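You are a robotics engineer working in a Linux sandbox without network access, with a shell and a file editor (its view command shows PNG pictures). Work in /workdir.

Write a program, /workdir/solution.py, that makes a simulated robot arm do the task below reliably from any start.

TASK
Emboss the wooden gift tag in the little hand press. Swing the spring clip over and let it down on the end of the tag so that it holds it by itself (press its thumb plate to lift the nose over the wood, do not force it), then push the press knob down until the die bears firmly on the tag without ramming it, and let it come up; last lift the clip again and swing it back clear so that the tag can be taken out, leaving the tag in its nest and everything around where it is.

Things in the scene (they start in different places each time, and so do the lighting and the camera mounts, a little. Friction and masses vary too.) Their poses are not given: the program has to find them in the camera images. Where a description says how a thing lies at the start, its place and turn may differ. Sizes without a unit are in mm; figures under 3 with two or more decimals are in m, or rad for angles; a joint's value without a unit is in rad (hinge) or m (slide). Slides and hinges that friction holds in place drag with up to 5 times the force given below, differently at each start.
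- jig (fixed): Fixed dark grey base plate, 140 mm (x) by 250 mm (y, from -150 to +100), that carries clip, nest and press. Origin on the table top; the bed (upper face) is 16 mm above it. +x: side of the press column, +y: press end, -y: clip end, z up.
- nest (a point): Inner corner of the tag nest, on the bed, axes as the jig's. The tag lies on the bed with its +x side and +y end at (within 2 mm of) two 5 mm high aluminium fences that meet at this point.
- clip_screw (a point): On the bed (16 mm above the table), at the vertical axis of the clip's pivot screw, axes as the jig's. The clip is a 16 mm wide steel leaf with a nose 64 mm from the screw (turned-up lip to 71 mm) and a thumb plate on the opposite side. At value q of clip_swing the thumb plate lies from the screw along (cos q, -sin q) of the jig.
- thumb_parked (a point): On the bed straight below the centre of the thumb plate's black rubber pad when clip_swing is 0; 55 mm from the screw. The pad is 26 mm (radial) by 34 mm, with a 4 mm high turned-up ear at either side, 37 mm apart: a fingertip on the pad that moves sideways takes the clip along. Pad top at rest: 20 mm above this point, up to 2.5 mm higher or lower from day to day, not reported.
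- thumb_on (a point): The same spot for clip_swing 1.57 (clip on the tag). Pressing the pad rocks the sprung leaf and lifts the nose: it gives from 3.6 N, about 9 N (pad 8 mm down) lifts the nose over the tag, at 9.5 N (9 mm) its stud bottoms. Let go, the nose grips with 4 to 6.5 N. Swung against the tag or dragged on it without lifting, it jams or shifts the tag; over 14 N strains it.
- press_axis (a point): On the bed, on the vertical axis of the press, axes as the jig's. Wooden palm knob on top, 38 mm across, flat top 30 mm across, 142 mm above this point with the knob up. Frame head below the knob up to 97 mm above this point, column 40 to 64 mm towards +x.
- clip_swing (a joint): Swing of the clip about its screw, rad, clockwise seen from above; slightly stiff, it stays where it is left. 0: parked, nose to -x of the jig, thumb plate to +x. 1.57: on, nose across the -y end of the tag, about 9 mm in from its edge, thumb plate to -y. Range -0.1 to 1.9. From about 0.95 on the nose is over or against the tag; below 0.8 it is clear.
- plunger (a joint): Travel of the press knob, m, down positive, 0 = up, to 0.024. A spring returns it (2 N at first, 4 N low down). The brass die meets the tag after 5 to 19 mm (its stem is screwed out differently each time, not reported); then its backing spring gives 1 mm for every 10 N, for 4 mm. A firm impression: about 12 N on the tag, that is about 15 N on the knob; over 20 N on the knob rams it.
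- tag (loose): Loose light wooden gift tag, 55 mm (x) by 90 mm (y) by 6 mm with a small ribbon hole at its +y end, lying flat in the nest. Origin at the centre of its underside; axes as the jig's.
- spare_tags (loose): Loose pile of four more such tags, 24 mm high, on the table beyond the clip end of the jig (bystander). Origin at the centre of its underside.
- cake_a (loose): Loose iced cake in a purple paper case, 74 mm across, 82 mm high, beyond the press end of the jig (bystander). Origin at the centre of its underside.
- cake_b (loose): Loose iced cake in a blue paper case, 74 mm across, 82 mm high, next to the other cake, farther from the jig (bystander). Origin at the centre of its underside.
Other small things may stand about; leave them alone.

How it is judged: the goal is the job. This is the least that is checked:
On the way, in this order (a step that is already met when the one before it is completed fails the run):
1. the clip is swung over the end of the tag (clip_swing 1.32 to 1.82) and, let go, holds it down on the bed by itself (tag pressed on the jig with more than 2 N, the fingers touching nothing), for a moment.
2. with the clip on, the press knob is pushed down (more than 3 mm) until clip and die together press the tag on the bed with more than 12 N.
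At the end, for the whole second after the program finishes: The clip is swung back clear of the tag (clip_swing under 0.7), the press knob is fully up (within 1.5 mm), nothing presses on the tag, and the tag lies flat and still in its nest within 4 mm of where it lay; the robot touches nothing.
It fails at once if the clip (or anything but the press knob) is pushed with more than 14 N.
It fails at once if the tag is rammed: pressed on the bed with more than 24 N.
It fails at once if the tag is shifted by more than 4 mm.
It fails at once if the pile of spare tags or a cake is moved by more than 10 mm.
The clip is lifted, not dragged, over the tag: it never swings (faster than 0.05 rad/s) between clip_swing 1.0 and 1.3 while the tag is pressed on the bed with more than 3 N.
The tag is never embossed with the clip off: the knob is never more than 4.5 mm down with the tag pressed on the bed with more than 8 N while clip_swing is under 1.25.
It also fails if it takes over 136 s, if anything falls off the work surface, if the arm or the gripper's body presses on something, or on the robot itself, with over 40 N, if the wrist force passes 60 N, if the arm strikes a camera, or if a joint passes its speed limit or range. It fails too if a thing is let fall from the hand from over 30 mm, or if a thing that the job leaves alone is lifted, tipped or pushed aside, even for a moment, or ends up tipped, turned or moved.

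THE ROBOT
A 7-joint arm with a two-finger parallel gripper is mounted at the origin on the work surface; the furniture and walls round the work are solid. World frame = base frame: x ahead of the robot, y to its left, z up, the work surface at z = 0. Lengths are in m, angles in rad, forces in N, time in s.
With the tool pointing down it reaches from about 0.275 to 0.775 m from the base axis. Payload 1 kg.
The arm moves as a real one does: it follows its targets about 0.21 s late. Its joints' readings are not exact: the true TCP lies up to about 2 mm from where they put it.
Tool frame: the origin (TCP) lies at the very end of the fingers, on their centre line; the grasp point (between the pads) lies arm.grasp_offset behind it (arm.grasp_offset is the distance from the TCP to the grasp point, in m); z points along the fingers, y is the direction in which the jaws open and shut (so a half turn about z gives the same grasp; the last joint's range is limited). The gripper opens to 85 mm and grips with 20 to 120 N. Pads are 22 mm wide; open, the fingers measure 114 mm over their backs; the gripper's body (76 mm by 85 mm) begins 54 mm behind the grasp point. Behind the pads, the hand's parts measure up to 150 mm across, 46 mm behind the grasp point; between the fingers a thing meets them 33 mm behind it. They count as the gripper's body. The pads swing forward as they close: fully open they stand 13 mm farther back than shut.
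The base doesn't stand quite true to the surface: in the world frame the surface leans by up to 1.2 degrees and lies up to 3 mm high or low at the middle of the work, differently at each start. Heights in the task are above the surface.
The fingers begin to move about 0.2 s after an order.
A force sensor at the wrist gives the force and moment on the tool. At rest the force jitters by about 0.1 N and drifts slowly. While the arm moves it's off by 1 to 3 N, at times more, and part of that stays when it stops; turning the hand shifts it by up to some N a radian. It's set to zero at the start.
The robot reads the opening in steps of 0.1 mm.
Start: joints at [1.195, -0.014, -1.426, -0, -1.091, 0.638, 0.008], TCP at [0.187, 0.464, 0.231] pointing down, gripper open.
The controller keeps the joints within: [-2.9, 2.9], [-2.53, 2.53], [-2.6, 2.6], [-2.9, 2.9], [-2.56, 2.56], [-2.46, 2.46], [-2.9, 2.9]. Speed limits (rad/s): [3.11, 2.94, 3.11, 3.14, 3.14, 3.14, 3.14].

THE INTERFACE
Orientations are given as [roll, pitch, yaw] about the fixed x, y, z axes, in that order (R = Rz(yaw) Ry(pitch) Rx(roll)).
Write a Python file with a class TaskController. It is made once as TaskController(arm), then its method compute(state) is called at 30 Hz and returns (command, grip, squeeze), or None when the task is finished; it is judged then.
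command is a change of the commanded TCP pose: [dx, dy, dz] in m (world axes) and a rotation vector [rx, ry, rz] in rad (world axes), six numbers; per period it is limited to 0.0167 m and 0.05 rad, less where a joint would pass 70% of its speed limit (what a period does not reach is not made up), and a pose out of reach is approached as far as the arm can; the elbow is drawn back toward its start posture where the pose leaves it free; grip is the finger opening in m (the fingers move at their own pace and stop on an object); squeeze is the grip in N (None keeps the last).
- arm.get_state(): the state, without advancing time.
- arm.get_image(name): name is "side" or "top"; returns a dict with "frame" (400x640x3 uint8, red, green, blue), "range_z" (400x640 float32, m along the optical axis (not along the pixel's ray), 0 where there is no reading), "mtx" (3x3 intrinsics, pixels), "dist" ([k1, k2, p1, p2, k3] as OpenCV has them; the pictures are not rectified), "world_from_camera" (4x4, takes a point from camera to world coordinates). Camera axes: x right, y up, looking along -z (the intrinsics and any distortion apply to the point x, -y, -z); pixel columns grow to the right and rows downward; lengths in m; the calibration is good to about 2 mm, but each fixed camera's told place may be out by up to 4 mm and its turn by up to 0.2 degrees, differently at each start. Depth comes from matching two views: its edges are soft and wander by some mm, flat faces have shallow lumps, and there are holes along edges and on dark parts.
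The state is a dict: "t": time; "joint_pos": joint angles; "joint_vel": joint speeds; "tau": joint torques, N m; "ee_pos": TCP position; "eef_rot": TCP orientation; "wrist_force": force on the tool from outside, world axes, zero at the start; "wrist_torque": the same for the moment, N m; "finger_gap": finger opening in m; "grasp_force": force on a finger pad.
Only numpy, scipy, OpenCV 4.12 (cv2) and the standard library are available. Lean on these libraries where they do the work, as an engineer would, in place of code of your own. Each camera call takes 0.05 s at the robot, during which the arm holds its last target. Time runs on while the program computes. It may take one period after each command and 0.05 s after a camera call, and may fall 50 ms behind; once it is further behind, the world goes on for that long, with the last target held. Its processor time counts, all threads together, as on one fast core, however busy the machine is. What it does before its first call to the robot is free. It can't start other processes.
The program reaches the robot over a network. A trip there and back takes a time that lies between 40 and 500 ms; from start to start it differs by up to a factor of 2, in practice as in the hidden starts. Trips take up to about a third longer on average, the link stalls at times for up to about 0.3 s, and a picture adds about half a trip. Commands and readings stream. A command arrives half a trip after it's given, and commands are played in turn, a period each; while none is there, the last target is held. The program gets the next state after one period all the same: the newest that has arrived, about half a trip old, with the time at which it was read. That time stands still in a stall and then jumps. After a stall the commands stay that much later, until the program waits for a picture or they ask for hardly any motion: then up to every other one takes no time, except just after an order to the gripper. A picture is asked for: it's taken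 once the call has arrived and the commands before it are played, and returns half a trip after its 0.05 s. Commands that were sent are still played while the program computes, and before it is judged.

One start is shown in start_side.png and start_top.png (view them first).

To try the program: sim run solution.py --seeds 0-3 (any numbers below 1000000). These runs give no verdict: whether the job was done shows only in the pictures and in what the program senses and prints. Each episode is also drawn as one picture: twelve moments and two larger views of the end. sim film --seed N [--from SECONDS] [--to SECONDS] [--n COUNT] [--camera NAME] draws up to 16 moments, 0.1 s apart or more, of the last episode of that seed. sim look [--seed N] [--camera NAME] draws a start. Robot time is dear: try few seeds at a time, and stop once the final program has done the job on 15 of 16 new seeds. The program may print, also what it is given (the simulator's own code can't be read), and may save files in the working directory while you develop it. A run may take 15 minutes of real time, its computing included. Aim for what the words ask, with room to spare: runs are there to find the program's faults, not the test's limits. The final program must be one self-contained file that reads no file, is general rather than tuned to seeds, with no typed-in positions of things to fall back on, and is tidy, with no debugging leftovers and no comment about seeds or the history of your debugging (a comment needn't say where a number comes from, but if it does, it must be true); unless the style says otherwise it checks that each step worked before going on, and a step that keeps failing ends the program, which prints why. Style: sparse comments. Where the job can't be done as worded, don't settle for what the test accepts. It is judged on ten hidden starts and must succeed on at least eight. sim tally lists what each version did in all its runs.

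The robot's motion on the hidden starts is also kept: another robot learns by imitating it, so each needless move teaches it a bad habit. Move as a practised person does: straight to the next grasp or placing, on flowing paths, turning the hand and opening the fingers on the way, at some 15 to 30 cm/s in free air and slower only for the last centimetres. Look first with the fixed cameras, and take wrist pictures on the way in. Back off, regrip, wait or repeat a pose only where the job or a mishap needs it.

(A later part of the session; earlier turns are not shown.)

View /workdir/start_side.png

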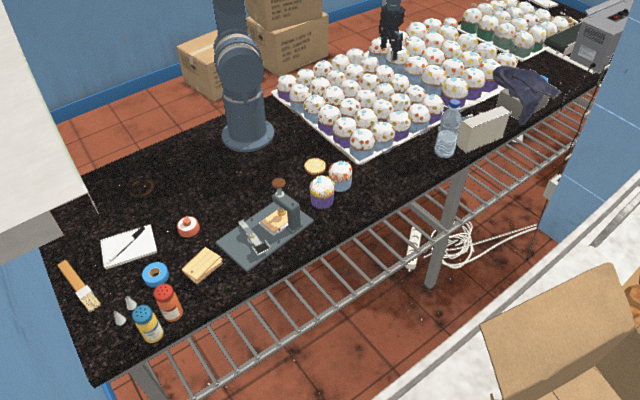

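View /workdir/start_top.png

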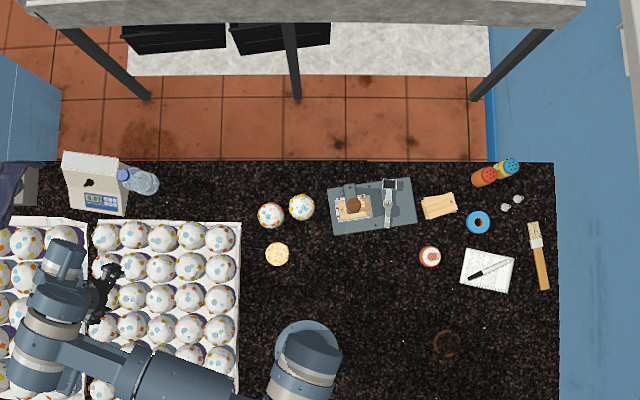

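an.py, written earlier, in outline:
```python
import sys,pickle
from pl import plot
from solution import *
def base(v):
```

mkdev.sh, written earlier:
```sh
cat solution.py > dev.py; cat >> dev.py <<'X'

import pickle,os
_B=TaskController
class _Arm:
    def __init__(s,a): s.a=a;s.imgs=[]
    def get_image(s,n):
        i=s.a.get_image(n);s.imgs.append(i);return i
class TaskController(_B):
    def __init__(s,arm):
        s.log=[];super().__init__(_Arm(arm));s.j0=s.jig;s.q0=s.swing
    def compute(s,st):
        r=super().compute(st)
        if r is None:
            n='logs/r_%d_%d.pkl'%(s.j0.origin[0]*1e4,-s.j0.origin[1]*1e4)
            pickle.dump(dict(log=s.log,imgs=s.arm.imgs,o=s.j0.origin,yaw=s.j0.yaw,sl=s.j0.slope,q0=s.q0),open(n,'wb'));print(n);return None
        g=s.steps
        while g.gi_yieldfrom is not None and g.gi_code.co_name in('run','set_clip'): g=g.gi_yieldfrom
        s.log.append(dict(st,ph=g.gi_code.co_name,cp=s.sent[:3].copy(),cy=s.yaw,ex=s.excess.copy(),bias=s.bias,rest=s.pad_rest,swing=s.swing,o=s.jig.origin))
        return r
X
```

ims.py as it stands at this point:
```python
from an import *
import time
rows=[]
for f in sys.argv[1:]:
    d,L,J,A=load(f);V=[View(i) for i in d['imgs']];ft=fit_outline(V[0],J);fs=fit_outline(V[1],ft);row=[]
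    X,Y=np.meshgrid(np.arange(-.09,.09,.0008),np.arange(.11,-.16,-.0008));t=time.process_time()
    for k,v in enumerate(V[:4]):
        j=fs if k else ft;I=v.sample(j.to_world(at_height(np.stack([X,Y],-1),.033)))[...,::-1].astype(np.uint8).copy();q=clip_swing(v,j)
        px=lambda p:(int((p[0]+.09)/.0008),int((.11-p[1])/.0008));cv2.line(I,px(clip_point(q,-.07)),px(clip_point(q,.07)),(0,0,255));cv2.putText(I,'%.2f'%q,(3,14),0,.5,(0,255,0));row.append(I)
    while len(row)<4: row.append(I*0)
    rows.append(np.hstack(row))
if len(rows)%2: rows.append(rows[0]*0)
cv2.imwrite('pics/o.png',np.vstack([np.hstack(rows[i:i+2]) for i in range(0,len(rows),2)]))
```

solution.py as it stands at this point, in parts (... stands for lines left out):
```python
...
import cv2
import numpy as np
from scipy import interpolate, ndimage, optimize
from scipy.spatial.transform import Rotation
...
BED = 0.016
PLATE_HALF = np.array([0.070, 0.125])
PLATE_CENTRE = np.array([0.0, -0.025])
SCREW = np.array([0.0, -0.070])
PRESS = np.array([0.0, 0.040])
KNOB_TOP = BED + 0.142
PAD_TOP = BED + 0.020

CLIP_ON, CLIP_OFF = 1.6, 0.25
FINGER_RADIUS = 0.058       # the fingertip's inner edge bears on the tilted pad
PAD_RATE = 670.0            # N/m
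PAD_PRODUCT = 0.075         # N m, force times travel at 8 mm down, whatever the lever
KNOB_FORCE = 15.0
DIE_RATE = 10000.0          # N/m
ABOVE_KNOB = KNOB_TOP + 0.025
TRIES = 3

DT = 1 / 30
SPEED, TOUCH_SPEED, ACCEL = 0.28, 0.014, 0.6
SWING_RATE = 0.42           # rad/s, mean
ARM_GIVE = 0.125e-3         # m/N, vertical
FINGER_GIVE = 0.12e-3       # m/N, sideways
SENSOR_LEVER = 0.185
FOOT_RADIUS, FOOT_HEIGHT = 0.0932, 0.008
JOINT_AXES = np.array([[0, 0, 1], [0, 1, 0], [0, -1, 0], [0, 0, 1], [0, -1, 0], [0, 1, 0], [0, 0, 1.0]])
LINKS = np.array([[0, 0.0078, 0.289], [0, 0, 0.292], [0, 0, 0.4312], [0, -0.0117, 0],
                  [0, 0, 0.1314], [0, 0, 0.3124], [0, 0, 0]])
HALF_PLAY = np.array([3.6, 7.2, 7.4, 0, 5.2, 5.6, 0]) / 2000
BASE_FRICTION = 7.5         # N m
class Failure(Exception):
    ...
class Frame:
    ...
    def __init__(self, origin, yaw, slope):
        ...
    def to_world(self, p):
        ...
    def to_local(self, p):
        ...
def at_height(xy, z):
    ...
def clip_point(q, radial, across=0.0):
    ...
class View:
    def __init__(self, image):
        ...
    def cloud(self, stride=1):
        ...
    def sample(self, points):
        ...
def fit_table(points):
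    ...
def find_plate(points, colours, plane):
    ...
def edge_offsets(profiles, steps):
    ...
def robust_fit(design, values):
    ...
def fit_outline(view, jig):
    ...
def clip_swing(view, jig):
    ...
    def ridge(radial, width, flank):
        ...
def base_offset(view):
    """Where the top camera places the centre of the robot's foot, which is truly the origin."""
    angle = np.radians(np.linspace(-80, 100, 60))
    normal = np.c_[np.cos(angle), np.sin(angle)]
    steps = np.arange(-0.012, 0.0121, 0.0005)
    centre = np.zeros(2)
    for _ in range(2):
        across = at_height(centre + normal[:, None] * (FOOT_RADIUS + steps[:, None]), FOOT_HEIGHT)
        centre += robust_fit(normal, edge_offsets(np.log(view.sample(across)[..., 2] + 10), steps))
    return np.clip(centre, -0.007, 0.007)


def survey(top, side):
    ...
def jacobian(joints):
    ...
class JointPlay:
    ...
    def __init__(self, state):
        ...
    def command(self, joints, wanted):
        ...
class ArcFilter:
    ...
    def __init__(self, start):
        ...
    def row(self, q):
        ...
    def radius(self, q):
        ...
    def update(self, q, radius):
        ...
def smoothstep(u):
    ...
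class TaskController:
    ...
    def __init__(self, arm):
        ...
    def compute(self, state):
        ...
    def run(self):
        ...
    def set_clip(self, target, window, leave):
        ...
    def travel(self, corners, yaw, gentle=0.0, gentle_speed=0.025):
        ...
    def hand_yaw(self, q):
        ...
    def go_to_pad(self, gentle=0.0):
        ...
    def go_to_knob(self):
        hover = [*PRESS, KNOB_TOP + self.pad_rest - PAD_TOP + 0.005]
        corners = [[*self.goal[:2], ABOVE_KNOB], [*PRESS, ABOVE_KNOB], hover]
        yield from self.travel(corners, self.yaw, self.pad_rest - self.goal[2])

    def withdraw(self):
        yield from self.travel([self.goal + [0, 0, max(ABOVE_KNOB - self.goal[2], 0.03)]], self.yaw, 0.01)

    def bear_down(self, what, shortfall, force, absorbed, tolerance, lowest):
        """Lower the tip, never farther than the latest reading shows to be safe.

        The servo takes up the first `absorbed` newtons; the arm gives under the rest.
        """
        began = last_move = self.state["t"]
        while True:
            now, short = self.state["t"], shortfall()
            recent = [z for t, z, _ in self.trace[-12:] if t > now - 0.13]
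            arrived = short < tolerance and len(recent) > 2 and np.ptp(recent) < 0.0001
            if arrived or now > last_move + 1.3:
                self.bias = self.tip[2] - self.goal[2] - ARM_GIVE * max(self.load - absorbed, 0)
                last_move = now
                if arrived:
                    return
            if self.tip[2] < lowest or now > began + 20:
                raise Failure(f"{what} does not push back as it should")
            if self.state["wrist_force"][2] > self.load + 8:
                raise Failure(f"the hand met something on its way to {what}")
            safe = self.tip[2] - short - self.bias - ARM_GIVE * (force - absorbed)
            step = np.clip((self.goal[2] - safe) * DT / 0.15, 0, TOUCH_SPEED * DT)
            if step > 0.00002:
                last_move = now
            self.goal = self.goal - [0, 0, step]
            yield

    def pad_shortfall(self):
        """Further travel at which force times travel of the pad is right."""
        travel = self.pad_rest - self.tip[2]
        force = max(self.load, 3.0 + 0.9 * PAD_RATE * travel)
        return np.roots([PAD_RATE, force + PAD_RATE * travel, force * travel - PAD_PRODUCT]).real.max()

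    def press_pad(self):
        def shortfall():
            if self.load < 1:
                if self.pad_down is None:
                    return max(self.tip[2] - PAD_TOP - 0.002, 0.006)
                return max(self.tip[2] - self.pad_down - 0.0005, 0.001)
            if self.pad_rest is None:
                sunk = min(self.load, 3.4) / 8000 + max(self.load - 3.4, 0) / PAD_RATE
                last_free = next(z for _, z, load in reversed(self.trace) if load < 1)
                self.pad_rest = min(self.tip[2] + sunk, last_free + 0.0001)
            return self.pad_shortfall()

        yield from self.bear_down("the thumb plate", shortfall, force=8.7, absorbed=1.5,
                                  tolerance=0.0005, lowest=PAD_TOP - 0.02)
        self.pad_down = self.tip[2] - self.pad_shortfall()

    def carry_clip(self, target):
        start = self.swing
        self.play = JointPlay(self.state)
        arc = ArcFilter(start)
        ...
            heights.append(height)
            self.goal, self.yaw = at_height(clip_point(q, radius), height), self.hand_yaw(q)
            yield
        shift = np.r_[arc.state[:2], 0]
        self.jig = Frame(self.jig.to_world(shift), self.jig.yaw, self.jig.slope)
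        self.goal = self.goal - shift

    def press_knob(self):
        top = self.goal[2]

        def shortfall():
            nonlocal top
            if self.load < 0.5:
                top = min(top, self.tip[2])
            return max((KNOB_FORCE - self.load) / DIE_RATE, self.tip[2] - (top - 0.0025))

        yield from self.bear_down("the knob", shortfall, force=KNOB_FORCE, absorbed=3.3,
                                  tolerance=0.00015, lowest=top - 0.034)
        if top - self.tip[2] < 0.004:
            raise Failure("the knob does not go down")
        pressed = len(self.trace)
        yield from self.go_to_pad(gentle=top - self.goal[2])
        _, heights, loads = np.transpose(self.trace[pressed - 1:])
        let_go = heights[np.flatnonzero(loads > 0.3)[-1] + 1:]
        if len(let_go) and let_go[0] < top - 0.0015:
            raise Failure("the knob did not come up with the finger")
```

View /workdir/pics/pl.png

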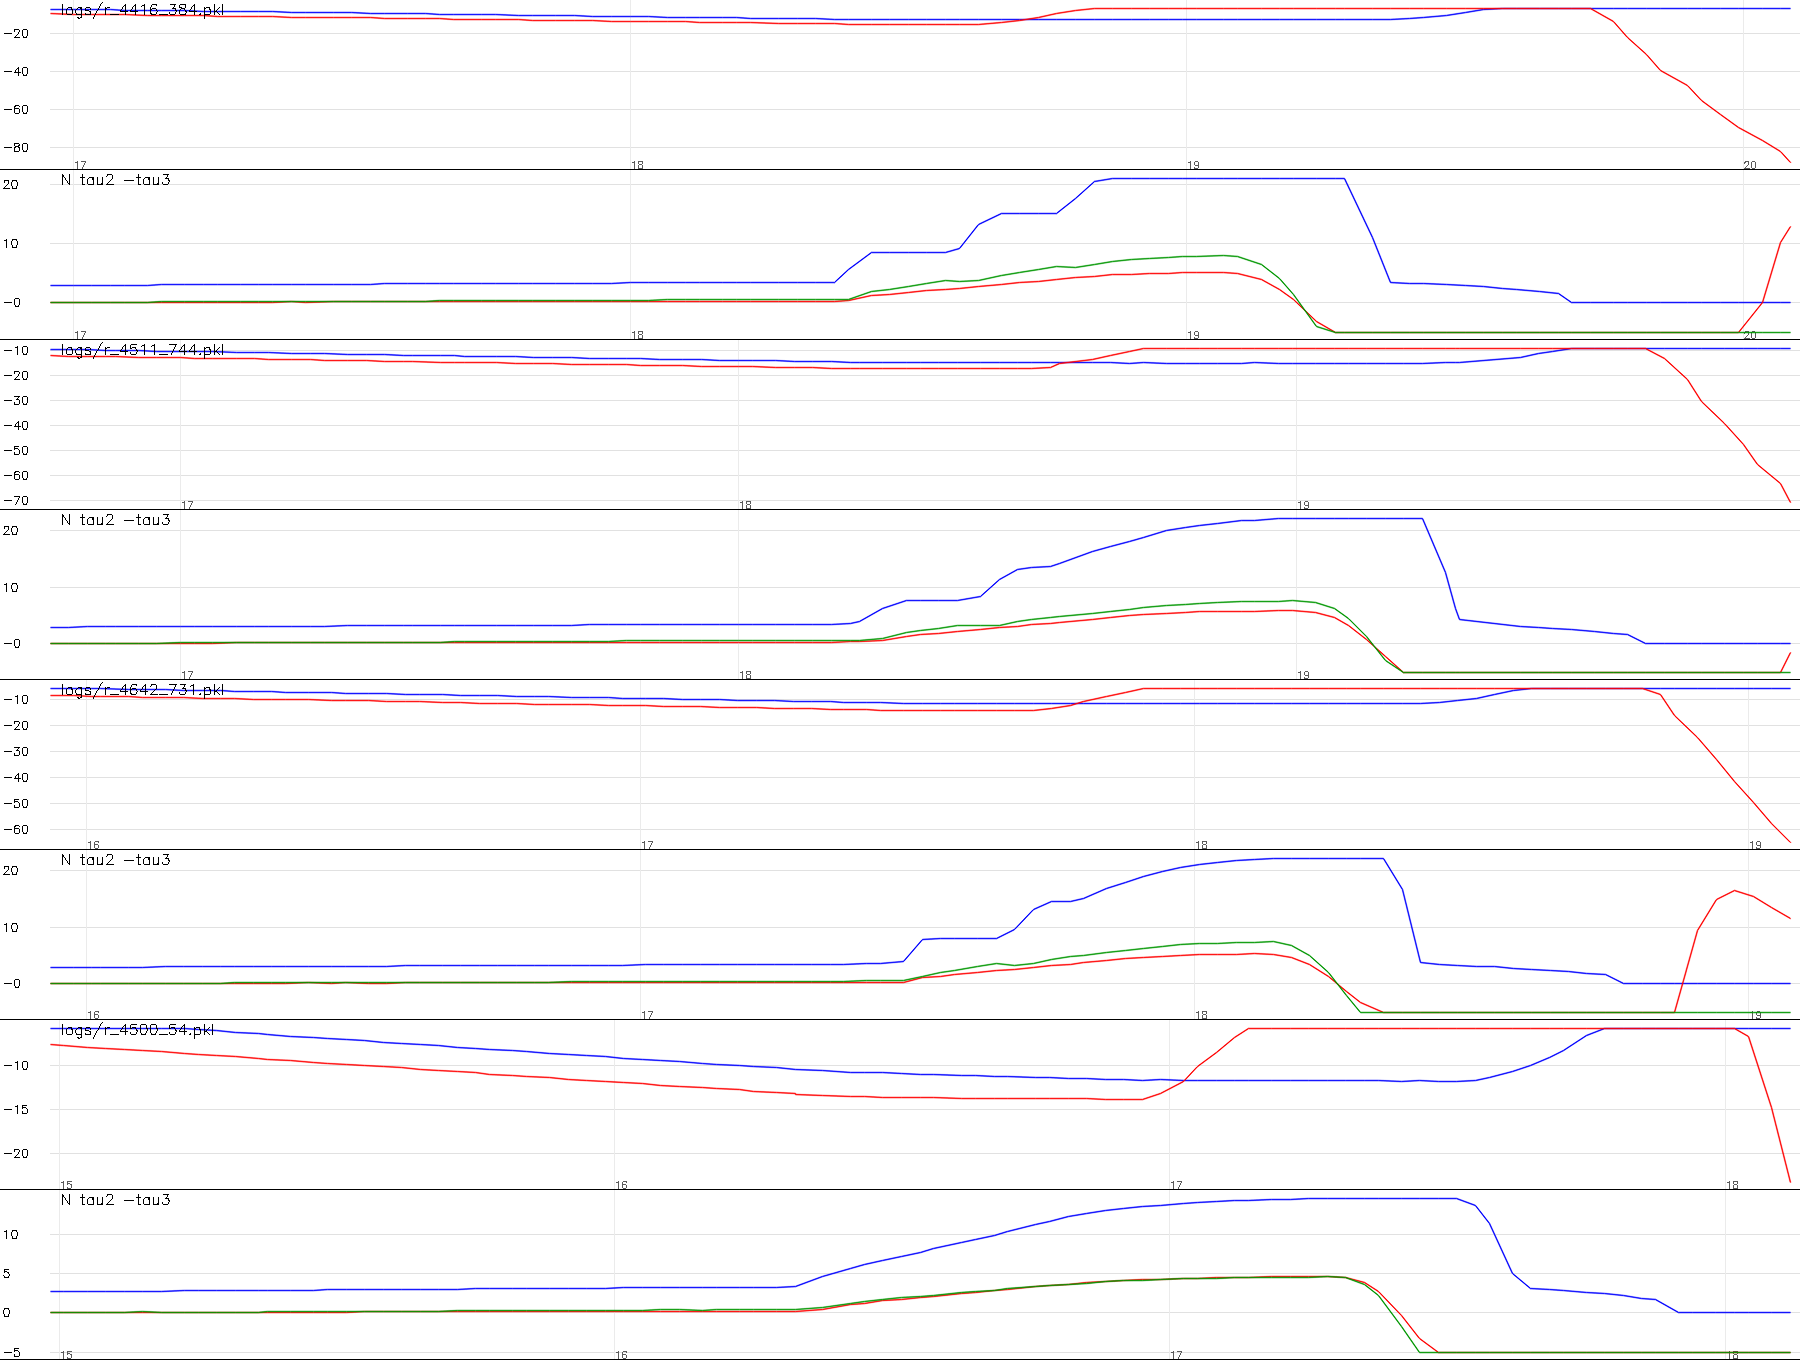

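```bash
cd /workdir; cat > kn2.py <<'E'
from an import *
for f in sys.argv[1:]:
    d,L,J,A=load(f);t=A('t');p=J.to_local(A('ee_pos'));c=J.to_local(A('cp'));N=2*A('grasp_force');i=np.argmax(N);ph=A('ph')
    k=np.nonzero((ph=='press_knob')&(N>.1))[0];z0=p[k[0],2];j=np.nonzero((ph=='press_knob')&(N>4.3))[0][0]
    print(f,'touch %.1f'%((z0-KNOB_TOP)*1e3),'xy',((p[j,:2]-PRESS)*1e3).round(1),'gap',L[j]['finger_gap'])
    print('  ',' '.join('%.2f:%.1f(%.1f)'%((z0-p[m,2])*1e3,N[m],L[m]['wrist_force'][2]) for m in range(j-4,min(j+30,len(t)),2)))
E
python3 kn2.py logs/r_* fin/r_*
```

```text
logs/r_4375_-249.pkl touch -0.5 xy [0.6 1.8] gap 0.0
   11.09:3.0(3.5) 11.41:3.0(3.3) 11.70:4.8(4.8) 11.89:6.2(6.3) 11.98:7.4(7.6) 12.10:8.7(8.8) 12.27:10.0(10.2) 12.35:11.2(11.3) 12.48:12.5(12.8) 12.60:13.4(13.7) 12.68:14.0(14.3) 12.74:14.5(14.7) 12.74:14.7(14.8) 12.78:14.9(15.2) 12.81:15.0(15.3) 12.81:15.1(15.2) 12.79:15.1(15.4)
logs/r_4416_384.pkl touch 3.1 xy [1.6 2.4] gap 0.0
   15.48:3.5(3.6) 15.71:3.5(3.8) 15.95:5.7(5.7) 15.94:8.5(8.7) 15.94:8.6(8.9) 15.92:9.2(9.5) 16.00:15.1(15.3) 16.00:15.1(15.4) 16.00:17.6(17.8) 16.00:21.1(21.4) 16.03:21.1(21.5) 16.00:21.1(21.5) 16.02:21.2(21.4) 16.04:21.2(21.3) 16.03:21.2(21.4) 16.00:21.1(21.4) 15.97:11.1(11.2)
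logs/r_4499_1387.pkl touch 0.7 xy [1.8 1.2] gap 0.0
   16.90:3.6(3.5) 17.18:3.6(3.3) 17.47:4.4(4.0) 17.65:6.0(5.6) 17.74:7.1(6.8) 17.91:8.5(8.2) 18.04:9.6(9.3) 18.23:11.1(10.7) 18.34:12.3(12.1) 18.44:13.3(13.0) 18.53:13.9(13.5) 18.59:14.4(14.2) 18.62:14.7(14.6) 18.60:15.0(14.7) 18.65:15.1(15.1) 18.67:15.3(15.0) 18.71:15.4(15.1)
logs/r_4500_54.pkl touch 3.5 xy [0.6 1.7] gap -0.0
   13.70:3.3(3.6) 14.02:3.3(3.5) 14.20:4.6(4.7) 14.40:6.1(5.9) 14.49:7.1(7.2) 14.59:8.1(8.2) 14.77:9.3(9.3) 14.85:10.3(10.4) 15.00:11.7(11.8) 15.10:12.7(12.8) 15.20:13.3(13.7) 15.22:13.7(13.9) 15.25:14.0(14.1) 15.31:14.2(14.3) 15.31:14.4(14.5) 15.34:14.5(14.6) 15.35:14.6(14.6)
logs/r_4511_744.pkl touch 1.3 xy [1.7 0.3] gap -0.0
   15.71:3.5(3.1) 15.96:3.5(3.5) 16.11:6.2(6.1) 16.15:7.7(7.8) 16.14:7.6(7.9) 16.18:11.4(11.5) 16.22:13.4(13.7) 16.23:14.1(14.3) 16.24:17.2(17.5) 16.25:18.8(18.9) 16.27:20.6(20.6) 16.28:21.3(21.5) 16.25:21.8(21.8) 16.28:22.1(22.1) 16.28:22.2(22.2) 16.26:22.2(22.4) 16.26:22.2(22.3)
logs/r_4565_-798.pkl touch -2.4 xy [0.7 0.5] gap 0.0
   10.80:2.9(3.1) 11.11:3.4(3.4) 11.24:4.6(4.6) 11.26:5.3(5.3) 11.40:6.2(6.4) 11.52:7.4(7.6) 11.66:8.6(8.8) 11.79:9.6(9.6) 11.85:10.5(10.5) 11.97:11.6(11.6) 12.06:12.4(12.6) 12.13:12.9(12.8) 12.19:13.4(13.3) 12.23:13.7(13.7) 12.24:14.0(13.9) 12.25:14.1(14.0) 12.29:14.2(14.2)
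logs/r_4636_938.pkl touch 0.4 xy [2.2 1.5] gap -0.0
   5.11:2.3(2.5) 5.44:3.3(3.6) 5.58:4.5(4.7) 5.68:5.3(5.5) 5.82:6.4(6.4) 5.93:7.5(7.6) 6.04:8.4(8.4) 6.16:9.4(9.4) 6.29:10.6(10.7) 6.43:11.9(11.8) 6.51:12.6(12.8) 6.53:13.2(13.2) 6.60:13.5(13.6) 6.65:13.8(14.0) 6.67:14.0(14.0) 6.67:14.1(14.1) 6.69:14.2(14.4)
logs/r_4642_731.pkl touch 4.6 xy [1.3 1.5] gap -0.0
   15.68:3.5(3.9) 15.95:3.5(3.5) 16.14:7.8(8.1) 16.12:8.0(8.2) 16.13:8.0(8.2) 16.20:13.0(13.1) 16.19:14.5(14.6) 16.19:16.7(16.8) 16.22:18.9(19.0) 16.22:20.5(20.9) 16.22:21.4(21.6) 16.26:22.0(22.2) 16.24:22.2(22.3) 16.25:22.2(22.5) 16.25:22.2(22.4) 16.23:16.6(16.7) 15.73:3.4(3.2)
logs/r_4659_1372.pkl touch 1.4 xy [1.2 1.4] gap 0.0
   12.25:3.1(2.9) 12.56:3.1(3.4) 12.81:4.5(4.6) 12.94:5.8(6.0) 13.03:6.7(6.8) 13.18:7.8(8.0) 13.27:9.0(9.1) 13.41:10.2(10.2) 13.55:11.3(11.2) 13.61:12.1(12.0) 13.75:13.3(13.3) 13.80:13.9(13.6) 13.87:14.4(14.2) 13.88:14.6(14.5) 13.93:14.9(14.9) 13.98:15.1(15.0) 13.94:15.2(15.0)
logs/r_4731_1314.pkl touch 2.7 xy [ 0.1 -0.3] gap -0.0
   16.37:3.5(3.6) 16.59:3.6(3.6) 16.80:4.5(4.5) 17.00:5.7(5.9) 17.00:6.4(6.7) 17.16:7.5(7.9) 17.29:8.6(9.0) 17.39:9.6(9.7) 17.47:10.6(10.9) 17.58:11.5(11.8) 17.67:12.5(12.7) 17.77:13.2(13.4) 17.79:13.7(13.9) 17.85:14.0(14.2) 17.86:14.3(14.5) 17.86:14.5(14.6) 17.91:14.6(14.7)
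fin/r_4235_620.pkl touch -1.3 xy [0.9 1.6] gap 0.0
   10.79:2.9(3.1) 11.04:3.0(3.3) 11.25:4.8(5.1) 11.38:6.0(6.3) 11.48:6.9(7.1) 11.62:8.2(8.3) 11.72:9.4(9.4) 11.90:10.6(10.7) 12.00:11.8(11.8) 12.14:12.8(13.0) 12.21:13.6(14.0) 12.26:14.1(14.5) 12.29:14.4(14.7) 12.36:14.7(15.0) 12.38:14.9(15.2) 12.41:15.1(15.5) 12.39:15.2(15.5)
fin/r_4410_511.pkl touch 0.3 xy [1.2 1.5] gap -0.0
   8.16:2.6(2.9) 8.39:3.4(3.6) 8.52:4.6(4.9) 8.60:5.5(5.8) 8.78:6.7(7.1) 8.85:7.8(8.2) 9.01:9.1(9.3) 9.13:10.0(10.3) 9.22:11.3(11.6) 9.38:12.4(12.7) 9.43:13.1(13.0) 9.47:13.6(13.7) 9.49:14.0(14.0) 9.57:14.2(14.3) 9.57:14.4(14.5) 9.62:14.5(14.7) 9.59:14.6(14.7)
fin/r_4546_-112.pkl touch -0.2 xy [-0.8 -0.7] gap -0.0
   5.01:2.3(2.2) 5.39:2.3(2.1) 5.61:4.5(4.8) 5.75:5.6(5.8) 5.84:6.4(6.5) 5.97:7.5(7.5) 6.09:8.7(8.7) 6.24:10.0(9.9) 6.31:11.1(10.9) 6.47:12.2(12.2) 6.54:13.1(13.0) 6.61:13.6(13.7) 6.66:13.9(14.0) 6.71:14.2(14.2) 6.70:14.4(14.5) 6.73:14.5(14.7) 6.78:14.6(14.7)
fin/r_4652_-595.pkl touch 3.5 xy [-0.5 -0.3] gap -0.0
   9.15:2.8(2.8) 9.42:2.8(2.8) 9.68:4.7(4.7) 9.82:6.0(6.1) 9.96:7.2(7.4) 10.11:8.5(8.5) 10.20:9.5(9.7) 10.34:10.9(11.1) 10.44:12.0(12.1) 10.55:12.7(13.0) 10.65:13.6(13.8) 10.72:14.1(14.2) 10.72:14.4(14.5) 10.77:14.7(14.9) 10.80:14.8(15.1) 10.81:14.9(15.2) 10.82:15.0(15.2)
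fin/r_4678_1879.pkl touch -1.5 xy [ 1.2 -2.3] gap -0.0
   14.13:3.3(3.4) 14.27:3.3(3.5) 14.44:4.5(4.6) 14.66:6.2(6.3) 14.76:7.4(7.5) 14.94:8.9(8.9) 15.09:10.5(10.4) 15.23:11.5(11.5) 15.33:12.3(12.4) 15.40:13.0(13.3) 15.47:13.5(13.7) 15.48:13.9(14.0) 15.53:14.2(14.4) 15.54:14.4(14.5) 15.56:14.5(14.6) 15.57:14.6(14.6) 15.58:14.7(14.7)
fin/r_4706_201.pkl touch 0.3 xy [-0.2  0.1] gap 0.0
   17.50:3.7(3.9) 17.75:3.7(4.2) 17.94:5.3(5.9) 18.13:6.5(6.9) 18.19:7.4(7.8) 18.34:8.5(9.0) 18.42:9.7(9.8) 18.52:10.7(11.1) 18.68:11.9(12.3) 18.76:12.8(13.3) 18.85:13.5(14.0) 18.91:13.9(14.4) 18.93:14.3(14.7) 18.97:14.6(15.0) 19.02:14.7(15.2) 18.99:14.8(15.2) 19.02:14.9(15.2)
```

```bash
cd /workdir; cat > die.py <<'E'
from an import *
import glob
R=[]
for f in glob.glob('logs/r_*')+glob.glob('fin/r_*')+glob.glob('old/r_*'):
    d,L,J,A=load(f);p=J.to_local(A('ee_pos'));N=2*A('grasp_force');ph=A('ph')
    k=np.nonzero((ph=='press_knob')&(N>.1))[0];j=np.nonzero((ph=='press_knob')&(N>4.3))[0][0];g=(p[k[0],2]-p[j,2])*1e3
    V=[View(i) for i in d['imgs']];fs=fit_outline(V[1],fit_outline(V[0],J));e=fs.to_local(V[1].eye)[:2]-PRESS;a=np.array([-e[1],e[0]])/np.linalg.norm(e)
    S,Z=np.meshgrid(np.arange(-.03,.03,.0004),np.arange(.085,-.015,-.0004));P=np.dstack([PRESS+S[...,None]*a,Z])
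    I=np.mean([v.sample(fs.to_world(P)) for v in (V[1],V[3])],0)[...,::-1].astype(np.uint8).copy()
    y=int((.085-.022-g/1e3)/.0004);cv2.line(I,(0,y),(25,y),(0,0,255));cv2.putText(I,'%.1f'%g,(3,14),0,.5,(0,255,0));R.append((g,I))
R=[i for g,i in sorted(R,key=lambda r:r[0])];R+=[R[0]*0]*(24-len(R))
cv2.imwrite('pics/o.png',cv2.resize(np.vstack([np.hstack(R[i:i+8]) for i in(0,8,16)]),None,fx=1.5,fy=1.5))
E
python3 die.py; sim film --seed 110 --from 16 --to 20 --n 4 --camera x
```

View /workdir/pics/o.png

```text
refused: cameras: side, top
```

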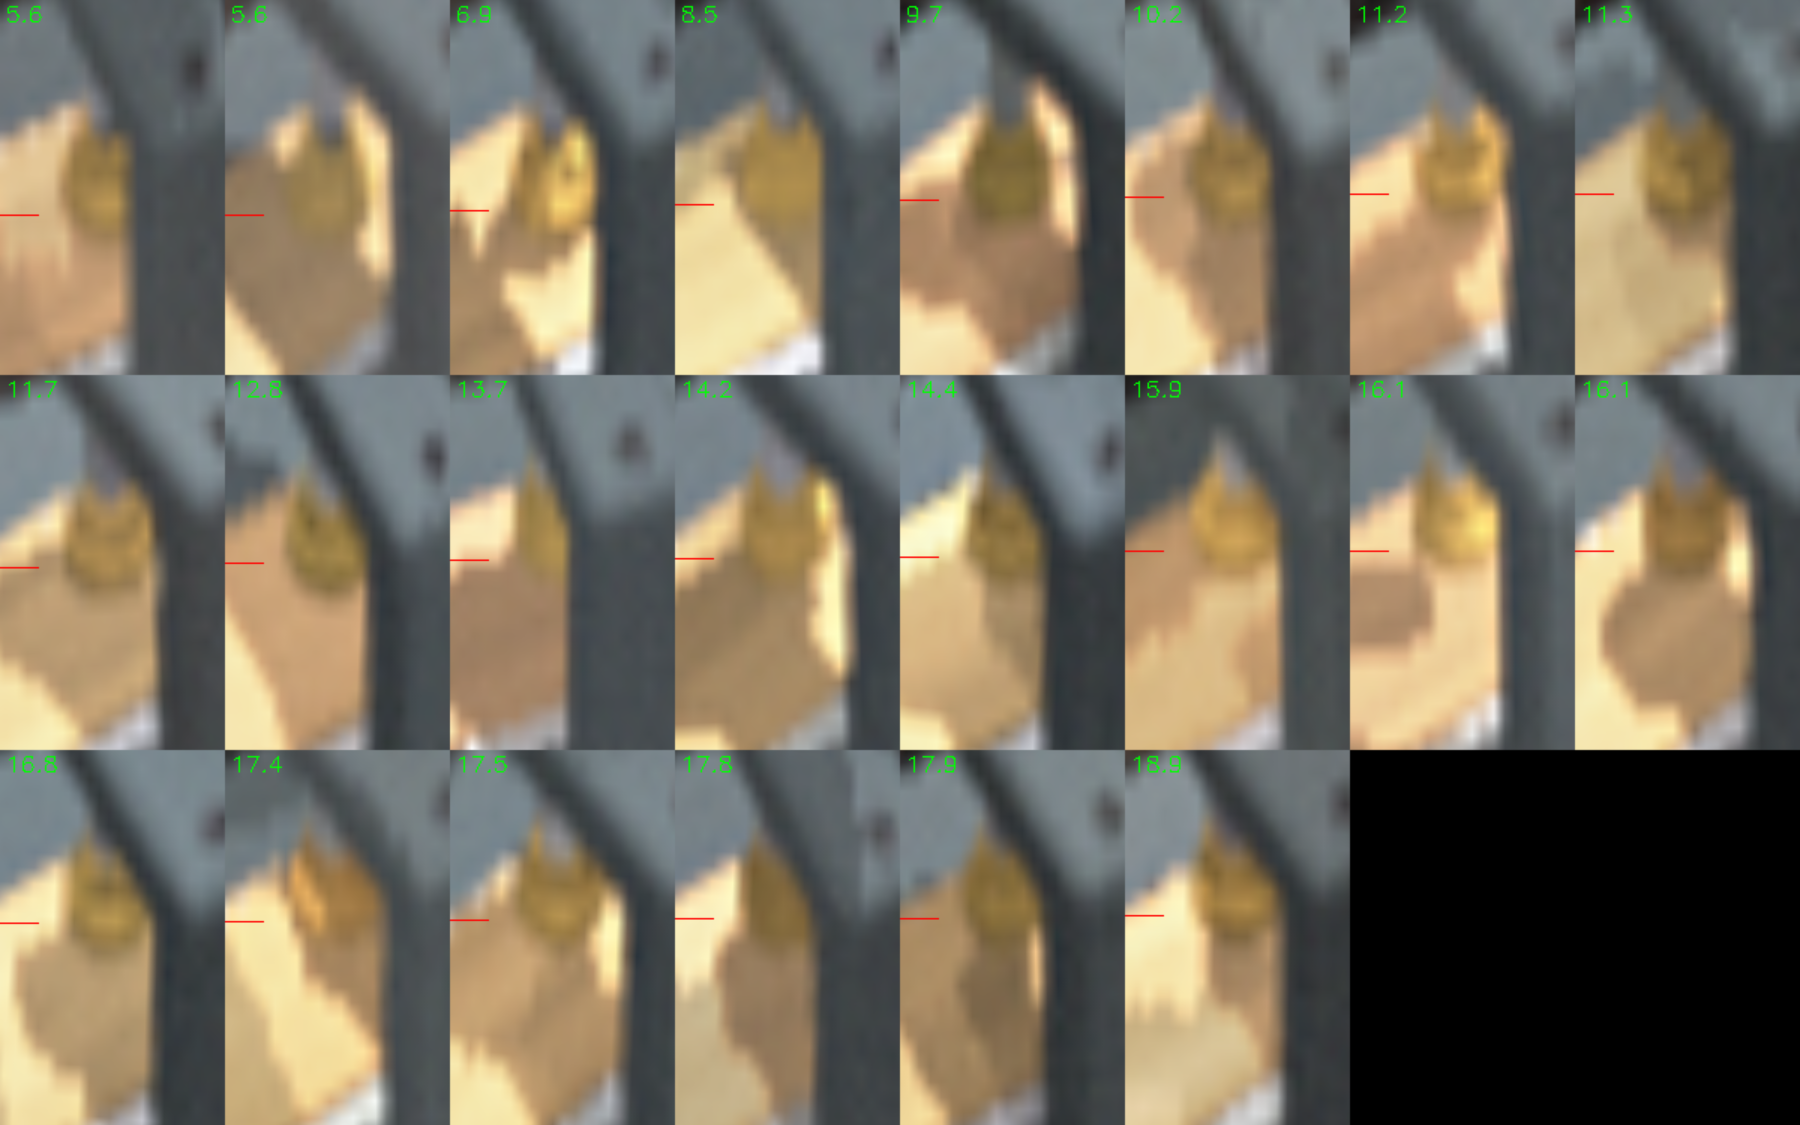

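```bash
cd /workdir; python3 - <<'E'
s=open('solution.py').read()
def rep(a,b):
    global s
    assert s.count(a)==1,a
    s=s.replace(a,b)
rep("def bear_down(self, what, shortfall, force, absorbed, tolerance, lowest):","def bear_down(self, what, room, enough, force, absorbed, lowest):")
rep('''        The servo takes up the first `absorbed` newtons; the arm gives under the rest.
''','''        `room()` is how far the thing is sure to yield before it pushes back with `force`.
        The servo takes up the first `absorbed` newtons; the arm gives under the rest.
''')
rep('''now, short = self.state["t"], shortfall()''','''now, free = self.state["t"], room()''')
rep("arrived = short < tolerance and","arrived = enough() and")
rep("self.tip[2] - short - self.bias","self.tip[2] - free - self.bias")
rep("began + 20","began + 30")
rep("DT / 0.15","DT / 0.1")
rep('''    def press_pad(self):
        def shortfall():''','''    def press_pad(self):
        def room():''')
rep('''        yield from self.bear_down("the thumb plate", shortfall, force=8.7, absorbed=1.5,
                                  tolerance=0.0005, lowest=PAD_TOP - 0.02)
''','''        yield from self.bear_down("the thumb plate", room, lambda: self.load > 1 and room() < 0.0005,
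                                  force=8.7, absorbed=1.5, lowest=PAD_TOP - 0.02)
''')
a=s.index("    def press_knob")
s=s[:a]+'''    def press_knob(self):
        top, first = self.goal[2], len(self.trace)

        def room():
            nonlocal top
            if self.load < 0.5:
                top = min(top, self.tip[2])
            # The die may bear rigidly, so its spring is counted on only as far as it has been felt.
            height, load = next(((z, f) for _, z, f in self.trace[first:] if f > 4.5), (0, np.inf))
            give = np.clip((height - self.tip[2]) / (self.load - load), 0, DIE_GIVE) if self.load > load + 2 else 0
            return max(give * (KNOB_FORCE - self.load), self.tip[2] - (top - 0.003))

        yield from self.bear_down("the knob", room, lambda: self.load > KNOB_FORCE - 1.5,
                                  force=KNOB_FORCE, absorbed=3.3, lowest=top - 0.034)
        if top - self.tip[2] < 0.004:
            raise Failure("the knob does not go down")
        yield from self.go_to_pad(gentle=top - self.goal[2])
        _, heights, loads = np.transpose(self.trace[first:])
        let_go = heights[np.flatnonzero(loads > 0.3)[-1] + 1:]
        if len(let_go) and let_go[0] < top - 0.0015:
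            raise Failure("the knob did not come up with the finger")
        print(f"Knob pressed with {loads.max():.1f} N" + (": too hard." if loads.max() > 20 else "."))
'''
rep("DIE_RATE = 10000.0          # N/m","DIE_GIVE = 0.1e-3           # m/N")
rep("np.clip(centre, -0.007, 0.007)","np.clip(centre, -0.01, 0.01)")
open('solution.py','w').write(s)
E
mv logs/r_* fin/; sh mkdev.sh; sim run dev.py --seeds 108-111 | grep -v -e drawn -e printed; python3 an.py logs/r_* | sed 's/rel top.*seen/seen/'; python3 kn2.py logs/r_*
```

View /workdir/pics/pl.png

```text
seed 108: ran (28.29 s)
  peaks (forces smoothed over 0.04 s; joint_speed as a share of its limit): {'wrist_N': 15.47, 'joint_speed': 0.25}
    Knob pressed with 15.2 N.
    Done: the tag is embossed and the clip is clear.
    logs/r_4500_54.pkl
seed 109: ran (30.3 s, 0.07 s of it while the program computed)
  peaks (forces smoothed over 0.04 s; joint_speed as a share of its limit): {'wrist_N': 16.97, 'joint_speed': 0.26}
    Knob pressed with 16.7 N.
    Done: the tag is embossed and the clip is clear.
    logs/r_4642_731.pkl
seed 110: ran (31.97 s, 0.05 s of it while the program computed)
  peaks (forces smoothed over 0.04 s; joint_speed as a share of its limit): {'wrist_N': 15.94, 'joint_speed': 0.24}
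    Knob pressed with 15.6 N.
    Done: the tag is embossed and the clip is clear.
    logs/r_4511_744.pkl
seed 111: ran (31.23 s)
  peaks (forces smoothed over 0.04 s; joint_speed as a share of its limit): {'wrist_N': 17.12, 'joint_speed': 0.26}
    Knob pressed with 16.8 N.
    Done: the tag is embossed and the clip is clear.
    logs/r_4416_384.pkl
4 run
r_4416_384.pkl T 29.1 yaw -0.06 q0 0.06 rest 5.1 | clip Nmax 9.5 tot 11.0 Fr 5.0 Ft 1.6 d 8.0..8.7 Nmin 8.7 | knob 16.8 lat 4.9 trav 16.1
    seen [1.62, 0.26] bias [0.3 0.3 0.4 0.5]
r_4500_54.pkl T 26.4 yaw 0.03 q0 0.18 rest 3.9 | clip Nmax 9.1 tot 10.3 Fr 4.5 Ft 1.4 d 8.2..8.6 Nmin 8.8 | knob 15.2 lat 3.4 trav 15.4
    seen [1.56, 0.3] bias [0.4 0.7 0.7 0.9]
r_4511_744.pkl T 29.8 yaw -0.04 q0 0.24 rest -0.7 | clip Nmax 9.5 tot 10.7 Fr 4.5 Ft 3.0 d 8.1..8.8 Nmin 8.6 | knob 15.6 lat 3.6 trav 15.9
    seen [1.6, 0.28] bias [0.2 0.4 0.4 0.4]
r_4642_731.pkl T 28.3 yaw 0.11 q0 0.24 rest 3.2 | clip Nmax 9.3 tot 11.5 Fr 5.4 Ft 4.0 d 8.1..8.9 Nmin 8.6 | knob 16.7 lat 6.1 trav 16.3
    seen [1.54, 0.32] bias [0.4 0.6 0.8 0.8]
logs/r_4416_384.pkl touch 3.2 xy [1.7 2.4] gap 0.0
   15.75:3.5(3.7) 15.89:3.5(3.8) 15.95:6.6(6.9) 16.01:6.5(6.8) 15.97:6.4(6.7) 15.97:6.4(6.6) 16.01:11.7(12.0) 16.02:11.8(12.1) 16.02:11.8(12.1) 16.00:11.9(12.2) 16.04:16.7(17.0) 16.02:16.7(17.0) 16.04:16.7(17.0) 16.04:16.7(16.9) 16.02:16.7(17.1) 16.04:16.7(17.1) 16.04:16.7(17.0)
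logs/r_4500_54.pkl touch 3.5 xy [0.6 1.9] gap -0.0
   13.83:3.3(3.2) 13.99:3.3(3.3) 14.13:4.3(4.2) 14.20:4.9(4.9) 14.29:5.7(5.7) 14.43:6.6(6.4) 14.48:7.3(7.5) 14.57:8.1(8.2) 14.65:8.8(9.1) 14.71:9.3(9.5) 14.77:10.0(10.3) 14.83:10.4(10.6) 14.97:11.5(11.7) 15.14:12.8(13.0) 15.25:13.8(14.0) 15.26:14.4(14.6) 15.32:14.7(14.7)
logs/r_4511_744.pkl touch 1.0 xy [1.7 0.3] gap -0.0
   15.48:3.5(3.5) 15.62:3.5(3.5) 15.77:4.8(4.8) 15.80:7.0(6.9) 15.78:7.5(7.3) 15.82:8.7(8.8) 15.84:9.2(9.2) 15.83:10.0(10.0) 15.80:10.7(10.7) 15.85:11.5(11.4) 15.84:12.4(12.4) 15.89:13.5(13.6) 15.87:14.1(14.0) 15.87:14.5(14.5) 15.85:15.0(15.0) 15.89:15.2(15.1) 15.89:15.4(15.3)
logs/r_4642_731.pkl touch 4.5 xy [1.4 1.4] gap -0.0
   15.89:3.5(3.6) 15.99:3.5(3.7) 16.03:4.5(4.7) 16.02:5.4(5.7) 16.05:6.5(6.7) 16.10:7.7(7.9) 16.11:9.4(9.6) 16.12:11.2(11.3) 16.13:12.7(12.8) 16.13:13.9(14.0) 16.10:14.8(14.8) 16.16:15.3(15.4) 16.15:15.9(16.0) 16.18:16.2(16.4) 16.13:16.5(16.6) 16.18:16.7(17.0) 16.16:16.7(16.9)
```

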